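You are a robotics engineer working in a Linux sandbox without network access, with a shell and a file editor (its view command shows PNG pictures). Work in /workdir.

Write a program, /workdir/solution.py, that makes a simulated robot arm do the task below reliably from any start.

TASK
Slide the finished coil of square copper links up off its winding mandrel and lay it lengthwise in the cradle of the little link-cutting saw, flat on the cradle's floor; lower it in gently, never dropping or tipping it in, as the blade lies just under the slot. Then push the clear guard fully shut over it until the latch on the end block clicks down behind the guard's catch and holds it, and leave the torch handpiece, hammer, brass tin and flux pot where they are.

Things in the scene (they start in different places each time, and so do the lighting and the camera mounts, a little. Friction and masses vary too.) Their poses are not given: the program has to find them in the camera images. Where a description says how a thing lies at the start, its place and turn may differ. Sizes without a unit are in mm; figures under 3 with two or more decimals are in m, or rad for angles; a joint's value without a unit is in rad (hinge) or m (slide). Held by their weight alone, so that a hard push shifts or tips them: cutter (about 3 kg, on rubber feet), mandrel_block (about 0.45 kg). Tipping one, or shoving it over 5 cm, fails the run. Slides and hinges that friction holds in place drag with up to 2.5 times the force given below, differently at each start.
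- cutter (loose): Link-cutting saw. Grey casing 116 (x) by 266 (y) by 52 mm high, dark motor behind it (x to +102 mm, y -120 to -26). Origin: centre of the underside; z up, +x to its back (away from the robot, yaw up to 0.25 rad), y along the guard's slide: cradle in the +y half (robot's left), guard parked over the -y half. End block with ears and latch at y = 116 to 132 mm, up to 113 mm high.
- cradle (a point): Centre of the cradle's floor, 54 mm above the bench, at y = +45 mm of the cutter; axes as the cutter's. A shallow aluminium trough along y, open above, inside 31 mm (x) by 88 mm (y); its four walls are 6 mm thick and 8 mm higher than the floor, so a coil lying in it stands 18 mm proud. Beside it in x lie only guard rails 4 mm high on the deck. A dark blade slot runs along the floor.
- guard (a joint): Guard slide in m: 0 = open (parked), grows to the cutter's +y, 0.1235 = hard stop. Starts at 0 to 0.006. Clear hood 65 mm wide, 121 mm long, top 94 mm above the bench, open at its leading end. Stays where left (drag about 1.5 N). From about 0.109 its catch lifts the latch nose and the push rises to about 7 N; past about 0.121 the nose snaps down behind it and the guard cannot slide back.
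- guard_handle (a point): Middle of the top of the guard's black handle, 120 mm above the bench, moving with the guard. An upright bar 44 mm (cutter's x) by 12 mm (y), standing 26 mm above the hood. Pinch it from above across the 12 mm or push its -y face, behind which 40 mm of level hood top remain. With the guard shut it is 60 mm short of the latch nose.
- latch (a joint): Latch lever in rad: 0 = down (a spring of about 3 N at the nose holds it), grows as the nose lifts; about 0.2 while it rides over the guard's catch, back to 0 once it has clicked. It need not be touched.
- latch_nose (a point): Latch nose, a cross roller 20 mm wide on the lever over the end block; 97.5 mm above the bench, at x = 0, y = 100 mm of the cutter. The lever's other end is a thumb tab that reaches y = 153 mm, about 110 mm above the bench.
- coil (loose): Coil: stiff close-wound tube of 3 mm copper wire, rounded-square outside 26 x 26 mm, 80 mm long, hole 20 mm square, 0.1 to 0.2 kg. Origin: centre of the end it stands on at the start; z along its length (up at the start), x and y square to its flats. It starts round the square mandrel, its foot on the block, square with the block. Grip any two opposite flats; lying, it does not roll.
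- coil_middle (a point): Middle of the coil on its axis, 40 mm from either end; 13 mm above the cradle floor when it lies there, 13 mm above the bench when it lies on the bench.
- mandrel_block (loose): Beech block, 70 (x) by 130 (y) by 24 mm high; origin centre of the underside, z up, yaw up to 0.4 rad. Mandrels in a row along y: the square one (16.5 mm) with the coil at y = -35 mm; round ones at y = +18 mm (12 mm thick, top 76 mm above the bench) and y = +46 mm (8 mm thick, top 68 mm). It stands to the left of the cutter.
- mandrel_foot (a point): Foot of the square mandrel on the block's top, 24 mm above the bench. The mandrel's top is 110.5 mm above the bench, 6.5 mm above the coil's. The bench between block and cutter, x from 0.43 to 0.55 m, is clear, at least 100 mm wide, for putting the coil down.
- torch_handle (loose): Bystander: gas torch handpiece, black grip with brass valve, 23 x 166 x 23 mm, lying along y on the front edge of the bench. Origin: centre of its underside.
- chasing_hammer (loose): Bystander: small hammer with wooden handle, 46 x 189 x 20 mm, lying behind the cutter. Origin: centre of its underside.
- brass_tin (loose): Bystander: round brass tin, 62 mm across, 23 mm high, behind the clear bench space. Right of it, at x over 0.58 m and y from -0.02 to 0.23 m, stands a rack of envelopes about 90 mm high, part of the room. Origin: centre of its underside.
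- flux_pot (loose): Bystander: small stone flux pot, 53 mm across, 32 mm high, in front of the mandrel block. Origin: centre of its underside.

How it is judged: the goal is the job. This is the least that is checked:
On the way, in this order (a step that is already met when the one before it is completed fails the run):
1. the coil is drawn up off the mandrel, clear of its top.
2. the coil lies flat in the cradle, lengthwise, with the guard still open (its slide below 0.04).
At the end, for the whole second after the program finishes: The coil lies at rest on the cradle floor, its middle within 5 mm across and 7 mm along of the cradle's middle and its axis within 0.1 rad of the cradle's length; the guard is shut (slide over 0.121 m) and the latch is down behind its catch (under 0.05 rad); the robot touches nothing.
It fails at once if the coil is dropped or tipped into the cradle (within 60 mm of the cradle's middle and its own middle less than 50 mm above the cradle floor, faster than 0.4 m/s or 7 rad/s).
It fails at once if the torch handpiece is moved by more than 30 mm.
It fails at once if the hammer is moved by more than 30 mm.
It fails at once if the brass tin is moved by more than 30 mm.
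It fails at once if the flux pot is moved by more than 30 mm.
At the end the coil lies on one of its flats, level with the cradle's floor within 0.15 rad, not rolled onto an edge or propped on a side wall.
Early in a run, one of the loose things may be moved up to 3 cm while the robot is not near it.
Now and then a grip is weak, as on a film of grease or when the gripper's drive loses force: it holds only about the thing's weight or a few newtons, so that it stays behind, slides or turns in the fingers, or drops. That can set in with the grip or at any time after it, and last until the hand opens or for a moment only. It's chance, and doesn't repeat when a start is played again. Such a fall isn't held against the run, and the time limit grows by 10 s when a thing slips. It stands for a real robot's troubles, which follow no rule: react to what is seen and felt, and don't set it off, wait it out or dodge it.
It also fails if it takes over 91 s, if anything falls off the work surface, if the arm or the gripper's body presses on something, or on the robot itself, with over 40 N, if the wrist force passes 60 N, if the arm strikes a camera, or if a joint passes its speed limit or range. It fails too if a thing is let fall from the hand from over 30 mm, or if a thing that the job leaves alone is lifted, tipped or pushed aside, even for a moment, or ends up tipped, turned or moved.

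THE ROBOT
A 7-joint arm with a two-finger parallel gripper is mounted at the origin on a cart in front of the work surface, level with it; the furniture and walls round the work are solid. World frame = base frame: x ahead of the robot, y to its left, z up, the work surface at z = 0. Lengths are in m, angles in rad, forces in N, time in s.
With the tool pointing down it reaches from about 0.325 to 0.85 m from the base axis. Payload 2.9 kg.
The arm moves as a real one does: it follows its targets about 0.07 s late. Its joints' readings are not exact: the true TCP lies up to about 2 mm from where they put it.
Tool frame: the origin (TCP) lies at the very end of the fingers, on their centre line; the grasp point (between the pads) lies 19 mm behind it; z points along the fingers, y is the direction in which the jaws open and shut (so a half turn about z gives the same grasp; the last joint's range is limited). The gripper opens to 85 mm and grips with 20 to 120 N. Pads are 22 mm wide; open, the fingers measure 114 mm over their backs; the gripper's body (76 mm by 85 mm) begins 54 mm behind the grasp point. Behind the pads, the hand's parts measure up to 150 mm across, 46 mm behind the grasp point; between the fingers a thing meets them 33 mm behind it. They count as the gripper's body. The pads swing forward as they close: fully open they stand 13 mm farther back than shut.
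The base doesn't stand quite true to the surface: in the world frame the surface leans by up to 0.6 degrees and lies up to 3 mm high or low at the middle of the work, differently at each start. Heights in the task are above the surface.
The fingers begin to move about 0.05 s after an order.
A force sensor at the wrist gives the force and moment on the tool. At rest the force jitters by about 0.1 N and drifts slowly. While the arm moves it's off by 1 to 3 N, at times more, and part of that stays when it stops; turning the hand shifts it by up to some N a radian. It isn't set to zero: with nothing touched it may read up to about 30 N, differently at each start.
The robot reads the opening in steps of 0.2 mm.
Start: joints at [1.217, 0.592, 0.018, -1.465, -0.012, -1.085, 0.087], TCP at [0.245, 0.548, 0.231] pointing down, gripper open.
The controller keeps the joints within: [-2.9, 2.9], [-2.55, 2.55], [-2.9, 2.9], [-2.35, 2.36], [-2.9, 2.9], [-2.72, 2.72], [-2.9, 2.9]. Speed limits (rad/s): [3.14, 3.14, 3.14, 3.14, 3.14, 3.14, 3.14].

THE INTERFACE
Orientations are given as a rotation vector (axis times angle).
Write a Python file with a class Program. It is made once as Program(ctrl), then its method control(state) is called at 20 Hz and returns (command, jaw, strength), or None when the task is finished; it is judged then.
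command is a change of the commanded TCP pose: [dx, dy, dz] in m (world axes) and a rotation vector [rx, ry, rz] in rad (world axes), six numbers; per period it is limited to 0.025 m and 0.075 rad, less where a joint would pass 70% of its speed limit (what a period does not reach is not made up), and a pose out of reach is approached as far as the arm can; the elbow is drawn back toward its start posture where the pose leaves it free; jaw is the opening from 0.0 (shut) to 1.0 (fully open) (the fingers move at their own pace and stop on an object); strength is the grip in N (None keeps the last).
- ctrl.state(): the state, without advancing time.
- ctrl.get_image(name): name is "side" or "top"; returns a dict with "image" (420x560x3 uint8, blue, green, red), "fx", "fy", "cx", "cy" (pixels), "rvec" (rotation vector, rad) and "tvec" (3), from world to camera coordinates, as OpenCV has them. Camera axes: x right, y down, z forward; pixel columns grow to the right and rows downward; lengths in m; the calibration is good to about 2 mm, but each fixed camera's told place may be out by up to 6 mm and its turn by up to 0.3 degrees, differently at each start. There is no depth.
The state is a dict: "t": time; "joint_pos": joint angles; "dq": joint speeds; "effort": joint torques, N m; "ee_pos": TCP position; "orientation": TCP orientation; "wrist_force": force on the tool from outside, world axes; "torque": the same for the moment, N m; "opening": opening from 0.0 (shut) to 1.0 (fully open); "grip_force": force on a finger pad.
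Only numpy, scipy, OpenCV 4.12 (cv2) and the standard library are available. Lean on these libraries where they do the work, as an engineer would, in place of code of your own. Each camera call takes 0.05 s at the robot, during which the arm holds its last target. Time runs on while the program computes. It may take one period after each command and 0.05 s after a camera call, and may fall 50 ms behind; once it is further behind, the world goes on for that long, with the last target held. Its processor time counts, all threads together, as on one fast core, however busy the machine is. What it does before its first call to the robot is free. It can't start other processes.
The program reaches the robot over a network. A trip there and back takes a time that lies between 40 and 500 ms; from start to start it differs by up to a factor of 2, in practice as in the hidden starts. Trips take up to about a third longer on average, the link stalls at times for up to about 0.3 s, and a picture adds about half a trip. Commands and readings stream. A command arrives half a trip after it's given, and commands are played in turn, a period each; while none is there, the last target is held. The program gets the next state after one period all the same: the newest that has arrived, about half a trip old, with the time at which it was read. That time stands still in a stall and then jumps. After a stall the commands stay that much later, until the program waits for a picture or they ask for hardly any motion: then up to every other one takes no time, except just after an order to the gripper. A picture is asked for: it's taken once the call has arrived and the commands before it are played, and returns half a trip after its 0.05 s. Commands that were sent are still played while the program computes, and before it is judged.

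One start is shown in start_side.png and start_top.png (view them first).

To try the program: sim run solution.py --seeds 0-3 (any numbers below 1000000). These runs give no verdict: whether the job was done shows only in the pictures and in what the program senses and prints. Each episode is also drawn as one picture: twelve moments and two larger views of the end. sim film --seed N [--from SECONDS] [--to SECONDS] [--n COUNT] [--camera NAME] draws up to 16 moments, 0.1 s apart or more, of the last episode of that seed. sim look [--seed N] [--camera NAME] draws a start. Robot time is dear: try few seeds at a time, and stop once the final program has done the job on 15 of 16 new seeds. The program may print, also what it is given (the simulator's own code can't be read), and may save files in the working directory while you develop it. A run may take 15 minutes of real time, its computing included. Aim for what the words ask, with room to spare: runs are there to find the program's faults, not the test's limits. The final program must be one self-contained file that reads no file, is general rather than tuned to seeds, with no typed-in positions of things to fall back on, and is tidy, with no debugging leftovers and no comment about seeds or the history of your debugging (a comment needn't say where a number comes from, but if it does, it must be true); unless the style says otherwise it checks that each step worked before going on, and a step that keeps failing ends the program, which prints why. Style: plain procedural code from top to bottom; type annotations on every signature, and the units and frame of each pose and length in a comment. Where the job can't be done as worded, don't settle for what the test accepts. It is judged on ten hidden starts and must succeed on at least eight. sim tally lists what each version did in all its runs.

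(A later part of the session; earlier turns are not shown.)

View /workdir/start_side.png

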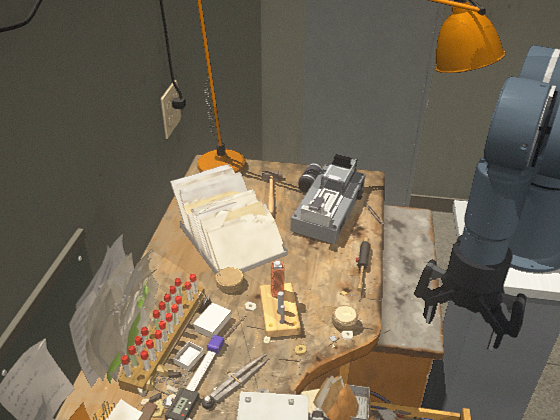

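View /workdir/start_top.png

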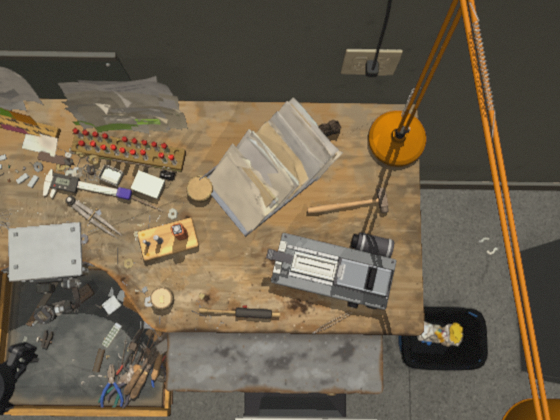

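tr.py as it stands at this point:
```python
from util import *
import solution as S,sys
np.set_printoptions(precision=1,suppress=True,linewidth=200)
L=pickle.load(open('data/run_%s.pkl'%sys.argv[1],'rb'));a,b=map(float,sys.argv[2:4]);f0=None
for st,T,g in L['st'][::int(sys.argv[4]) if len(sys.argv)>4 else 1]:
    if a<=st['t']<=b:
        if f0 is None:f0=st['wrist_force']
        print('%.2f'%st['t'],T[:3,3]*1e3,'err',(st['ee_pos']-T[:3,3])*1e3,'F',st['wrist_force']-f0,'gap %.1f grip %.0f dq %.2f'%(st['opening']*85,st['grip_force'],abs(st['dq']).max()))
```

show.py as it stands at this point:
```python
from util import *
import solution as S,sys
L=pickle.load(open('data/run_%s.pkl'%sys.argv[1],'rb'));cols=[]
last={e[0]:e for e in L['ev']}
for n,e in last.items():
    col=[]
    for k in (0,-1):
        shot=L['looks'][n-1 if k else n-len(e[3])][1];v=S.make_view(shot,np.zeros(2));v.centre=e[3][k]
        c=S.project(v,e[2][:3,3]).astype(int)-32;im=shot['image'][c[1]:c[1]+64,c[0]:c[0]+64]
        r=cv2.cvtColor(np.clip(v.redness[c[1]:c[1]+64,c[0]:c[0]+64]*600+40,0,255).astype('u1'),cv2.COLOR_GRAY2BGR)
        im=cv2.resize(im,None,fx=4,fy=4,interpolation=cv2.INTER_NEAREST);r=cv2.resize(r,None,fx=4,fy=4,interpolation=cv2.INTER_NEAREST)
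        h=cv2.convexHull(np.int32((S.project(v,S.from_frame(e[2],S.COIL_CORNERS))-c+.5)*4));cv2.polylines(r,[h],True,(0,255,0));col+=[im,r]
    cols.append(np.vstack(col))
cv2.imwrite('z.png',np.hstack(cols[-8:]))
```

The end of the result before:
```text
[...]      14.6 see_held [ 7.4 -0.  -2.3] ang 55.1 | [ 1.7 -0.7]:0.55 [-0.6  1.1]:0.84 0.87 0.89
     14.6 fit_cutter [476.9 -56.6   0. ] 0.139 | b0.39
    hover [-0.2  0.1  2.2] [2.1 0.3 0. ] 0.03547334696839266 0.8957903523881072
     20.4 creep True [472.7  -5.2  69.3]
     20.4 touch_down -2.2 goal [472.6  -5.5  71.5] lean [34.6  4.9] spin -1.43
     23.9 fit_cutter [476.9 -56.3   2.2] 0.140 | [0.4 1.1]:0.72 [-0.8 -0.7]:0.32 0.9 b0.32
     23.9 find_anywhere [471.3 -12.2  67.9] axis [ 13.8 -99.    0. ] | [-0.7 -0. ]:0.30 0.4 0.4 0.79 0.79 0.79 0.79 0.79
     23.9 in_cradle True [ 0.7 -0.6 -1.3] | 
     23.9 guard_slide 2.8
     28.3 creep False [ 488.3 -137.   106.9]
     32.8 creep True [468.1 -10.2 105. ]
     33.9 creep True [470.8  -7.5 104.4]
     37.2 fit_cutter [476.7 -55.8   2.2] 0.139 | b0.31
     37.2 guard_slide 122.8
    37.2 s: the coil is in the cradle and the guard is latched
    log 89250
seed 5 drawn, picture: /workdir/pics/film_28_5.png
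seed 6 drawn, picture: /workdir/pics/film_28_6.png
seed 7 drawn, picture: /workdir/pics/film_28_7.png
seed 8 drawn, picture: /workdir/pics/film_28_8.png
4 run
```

```bash
cd /workdir; python3 tr.py 92183 5.5 11.5 4; python3 tr.py 92183 23.5 26 2; python3 show.py 92183
```

View /workdir/z.png

```text
5.62 [481.4 285.   56.4] err [ 0.2 -0.3 -0.4] F [0. 0. 0.] gap 46.0 grip 0 dq 0.02
5.82 [481.4 285.   56.4] err [ 0.1 -0.4 -0.4] F [-0.2 -0.5  0.7] gap 46.0 grip 0 dq 0.02
6.03 [481.4 285.   56.4] err [ 0.  -0.6 -0.3] F [-0.9 -1.1  1.4] gap 26.6 grip 0 dq 0.06
6.22 [481.4 285.   56.4] err [ 0.2  0.  -0.1] F [-0. -1.  5.] gap 23.9 grip 72 dq 0.01
6.42 [481.4 285.   57.9] err [ 0.2  0.  -1.6] F [ 0.2 -0.9  6. ] gap 23.9 grip 72 dq 0.01
6.62 [481.4 285.   59.9] err [ 0.2  0.  -3.6] F [ 0.3 -0.6  6.3] gap 23.9 grip 72 dq 0.02
6.83 [481.4 285.   61.3] err [ 0.2  0.2 -5. ] F [ 0.5 -0.3  6.5] gap 23.9 grip 72 dq 0.02
7.03 [481.4 285.   61.3] err [ 0.2  0.2 -5. ] F [ 0.8 -0.1  6.6] gap 23.9 grip 72 dq 0.01
7.22 [481.4 285.   61.3] err [ 0.2  0.1 -5. ] F [1.2 0.3 6.7] gap 23.9 grip 72 dq 0.01
7.42 [481.4 285.   61.3] err [ 0.2  0.2 -5. ] F [1.3 0.6 6.9] gap 23.9 grip 72 dq 0.01
7.62 [481.4 285.   61.3] err [ 0.1  0.1 -5.1] F [1.2 0.9 7.1] gap 23.9 grip 72 dq 0.01
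7.83 [481.4 285.   61.3] err [ 0.1  0.1 -5. ] F [1.1 1.2 7.4] gap 23.9 grip 72 dq 0.01
8.03 [481.4 285.   61.3] err [ 0.1  0.1 -5.1] F [1.2 1.4 7.7] gap 23.9 grip 72 dq 0.01
8.22 [481.4 285.   61.3] err [ 0.1  0.  -5. ] F [0.9 1.4 7.8] gap 23.9 grip 72 dq 0.00
8.43 [481.4 285.   61.3] err [ 0.  -0.1 -5.1] F [0.8 1.6 7.6] gap 23.9 grip 72 dq 0.01
8.62 [481.4 285.   61.3] err [-0.  -0.1 -5.1] F [0.9 1.8 7.9] gap 23.9 grip 72 dq 0.00
8.82 [481.4 285.   61.3] err [ 0.  -0.2 -5.1] F [0.4 1.6 8.3] gap 23.9 grip 72 dq 0.00
9.03 [481.4 285.   61.3] err [-0.  -0.2 -5.1] F [0.7 1.8 8.4] gap 23.9 grip 72 dq 0.01
9.22 [481.4 285.   61.3] err [-0.1 -0.3 -5.1] F [0.5 1.9 8.3] gap 23.9 grip 72 dq 0.01
9.43 [481.4 285.   61.3] err [-0.1 -0.3 -5.1] F [0.5 1.8 8.7] gap 23.9 grip 72 dq 0.00
9.62 [481.4 285.   61.3] err [-0.1 -0.3 -5.1] F [0.7 2.  8.6] gap 23.9 grip 72 dq 0.00
9.82 [481.4 285.   61.3] err [-0.1 -0.4 -5.1] F [0.3 1.9 8.8] gap 23.9 grip 72 dq 0.00
10.03 [481.4 285.   61.3] err [-0.1 -0.4 -5.1] F [0.4 2.  8.7] gap 23.9 grip 72 dq 0.00
10.22 [481.4 285.   61.3] err [-0.1 -0.4 -5.1] F [0.6 2.  8.7] gap 23.9 grip 72 dq 0.00
10.43 [481.4 285.   61.3] err [-0.1 -0.4 -5.1] F [0.8 2.1 8.7] gap 23.9 grip 72 dq 0.00
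10.62 [481.4 285.   62.4] err [-0.1 -0.4 -6.2] F [0.9 2.4 8.6] gap 23.9 grip 72 dq 0.00
10.82 [481.4 285.   66.6] err [ -0.1  -0.5 -10.4] F [1.2 1.7 8.7] gap 23.9 grip 72 dq 0.01
11.03 [481.4 285.   73.7] err [ -0.8   1.8 -16.4] F [-0.8 -0.4 -1.8] gap 23.9 grip 72 dq 0.07
11.22 [481.4 285.   82.8] err [  0.6   4.8 -13.6] F [ 0.2 -0.3 -1.7] gap 23.9 grip 72 dq 0.11
11.43 [481.4 285.   93.5] err [  0.6   1.5 -12.7] F [-0.2  0.8 -0.9] gap 23.9 grip 72 dq 0.10
23.52 [451.7 -41.2  77.2] err [0.1 0.1 1.7] F [0. 0. 0.] gap 23.9 grip 72 dq 0.02
23.62 [451.7 -41.2  76.5] err [0.1 0.2 1.7] F [-0.1 -0.4 -0.3] gap 23.9 grip 72 dq 0.02
23.72 [451.7 -41.2  75.8] err [0.  0.1 1.6] F [-0.2 -0.4 -0.3] gap 23.9 grip 72 dq 0.02
23.81 [451.7 -41.2  75.1] err [0.1 0.1 1.7] F [ 0.1 -0.6 -0.4] gap 23.9 grip 72 dq 0.02
23.92 [451.7 -41.2  74.4] err [0.1 0.1 1.6] F [ 0.1 -0.3  0. ] gap 23.9 grip 72 dq 0.02
24.02 [451.7 -41.2  73.7] err [0.1 0.1 1.6] F [ 0.  -0.5 -0. ] gap 23.9 grip 72 dq 0.01
24.11 [451.7 -41.2  73. ] err [0.1 0.1 1.7] F [ 0.1 -0.6 -0.2] gap 23.9 grip 72 dq 0.01
24.22 [451.7 -41.2  72.3] err [0.1 0.2 1.6] F [-0.1 -0.4  0. ] gap 23.9 grip 72 dq 0.01
24.32 [451.7 -41.2  71.6] err [0.  0.2 1.6] F [ 0.1 -0.3 -0.2] gap 23.9 grip 72 dq 0.01
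24.42 [451.7 -41.2  70.9] err [0.  0.2 1.6] F [ 0.2 -0.4 -0.3] gap 23.9 grip 72 dq 0.02
24.52 [451.7 -41.2  70.2] err [0.1 0.2 1.6] F [-0.1 -0.5 -0.4] gap 23.9 grip 72 dq 0.02
24.62 [451.7 -41.2  69.5] err [0.1 0.2 1.6] F [ 0.1 -0.4 -0.4] gap 23.9 grip 72 dq 0.01
24.72 [451.7 -41.2  68.8] err [0.1 0.1 1.6] F [ 0.2 -0.1 -0.2] gap 23.9 grip 72 dq 0.02
24.82 [451.7 -41.2  68.1] err [0.1 0.2 1.6] F [ 0.4 -0.4 -0.2] gap 23.9 grip 72 dq 0.02
24.92 [451.7 -41.2  67.4] err [0.1 0.2 1.6] F [ 0.2 -0.2 -0.3] gap 23.9 grip 72 dq 0.02
25.02 [451.7 -41.2  66.7] err [0.1 0.3 1.8] F [ 0.  -1.   4.7] gap 23.9 grip 72 dq 0.01
25.12 [451.7 -41.2  68.4] err [ 0.3  0.3 -0.1] F [-0.2 -1.5 11.8] gap 23.9 grip 73 dq 0.01
25.21 [451.7 -41.2  68.4] err [ 0.4  0.5 -0.3] F [-0.2 -2.4 17. ] gap 23.9 grip 74 dq 0.01
25.32 [451.7 -41.2  68.4] err [ 0.2  0.4 -0.8] F [ 1.2 -1.6  0.4] gap 28.5 grip 0 dq 0.03
25.42 [451.7 -41.2  69.3] err [-0.8  0.1 -1.9] F [-0.2 -0.2  2. ] gap 43.1 grip 0 dq 0.02
25.52 [451.7 -41.2  74.9] err [-0.7  0.9 -7.6] F [-0.1  0.1  1.2] gap 46.0 grip 0 dq 0.05
25.62 [451.7 -41.2  83.4] err [ -0.4   1.2 -16. ] F [ 0.1 -0.2  1.7] gap 46.0 grip 0 dq 0.04
25.72 [451.7 -41.2  91.9] err [ -0.5   0.5 -23.9] F [0.2 0.1 0.7] gap 46.0 grip 0 dq 0.09
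25.82 [451.7 -41.2  97.6] err [  0.8  -0.  -20.8] F [ 0.1 -0.4  0.9] gap 46.0 grip 0 dq 0.24
25.92 [451.7 -41.2  99.3] err [  1.3   0.5 -10.3] F [0.1 0.  1.6] gap 46.0 grip 0 dq 0.23
```

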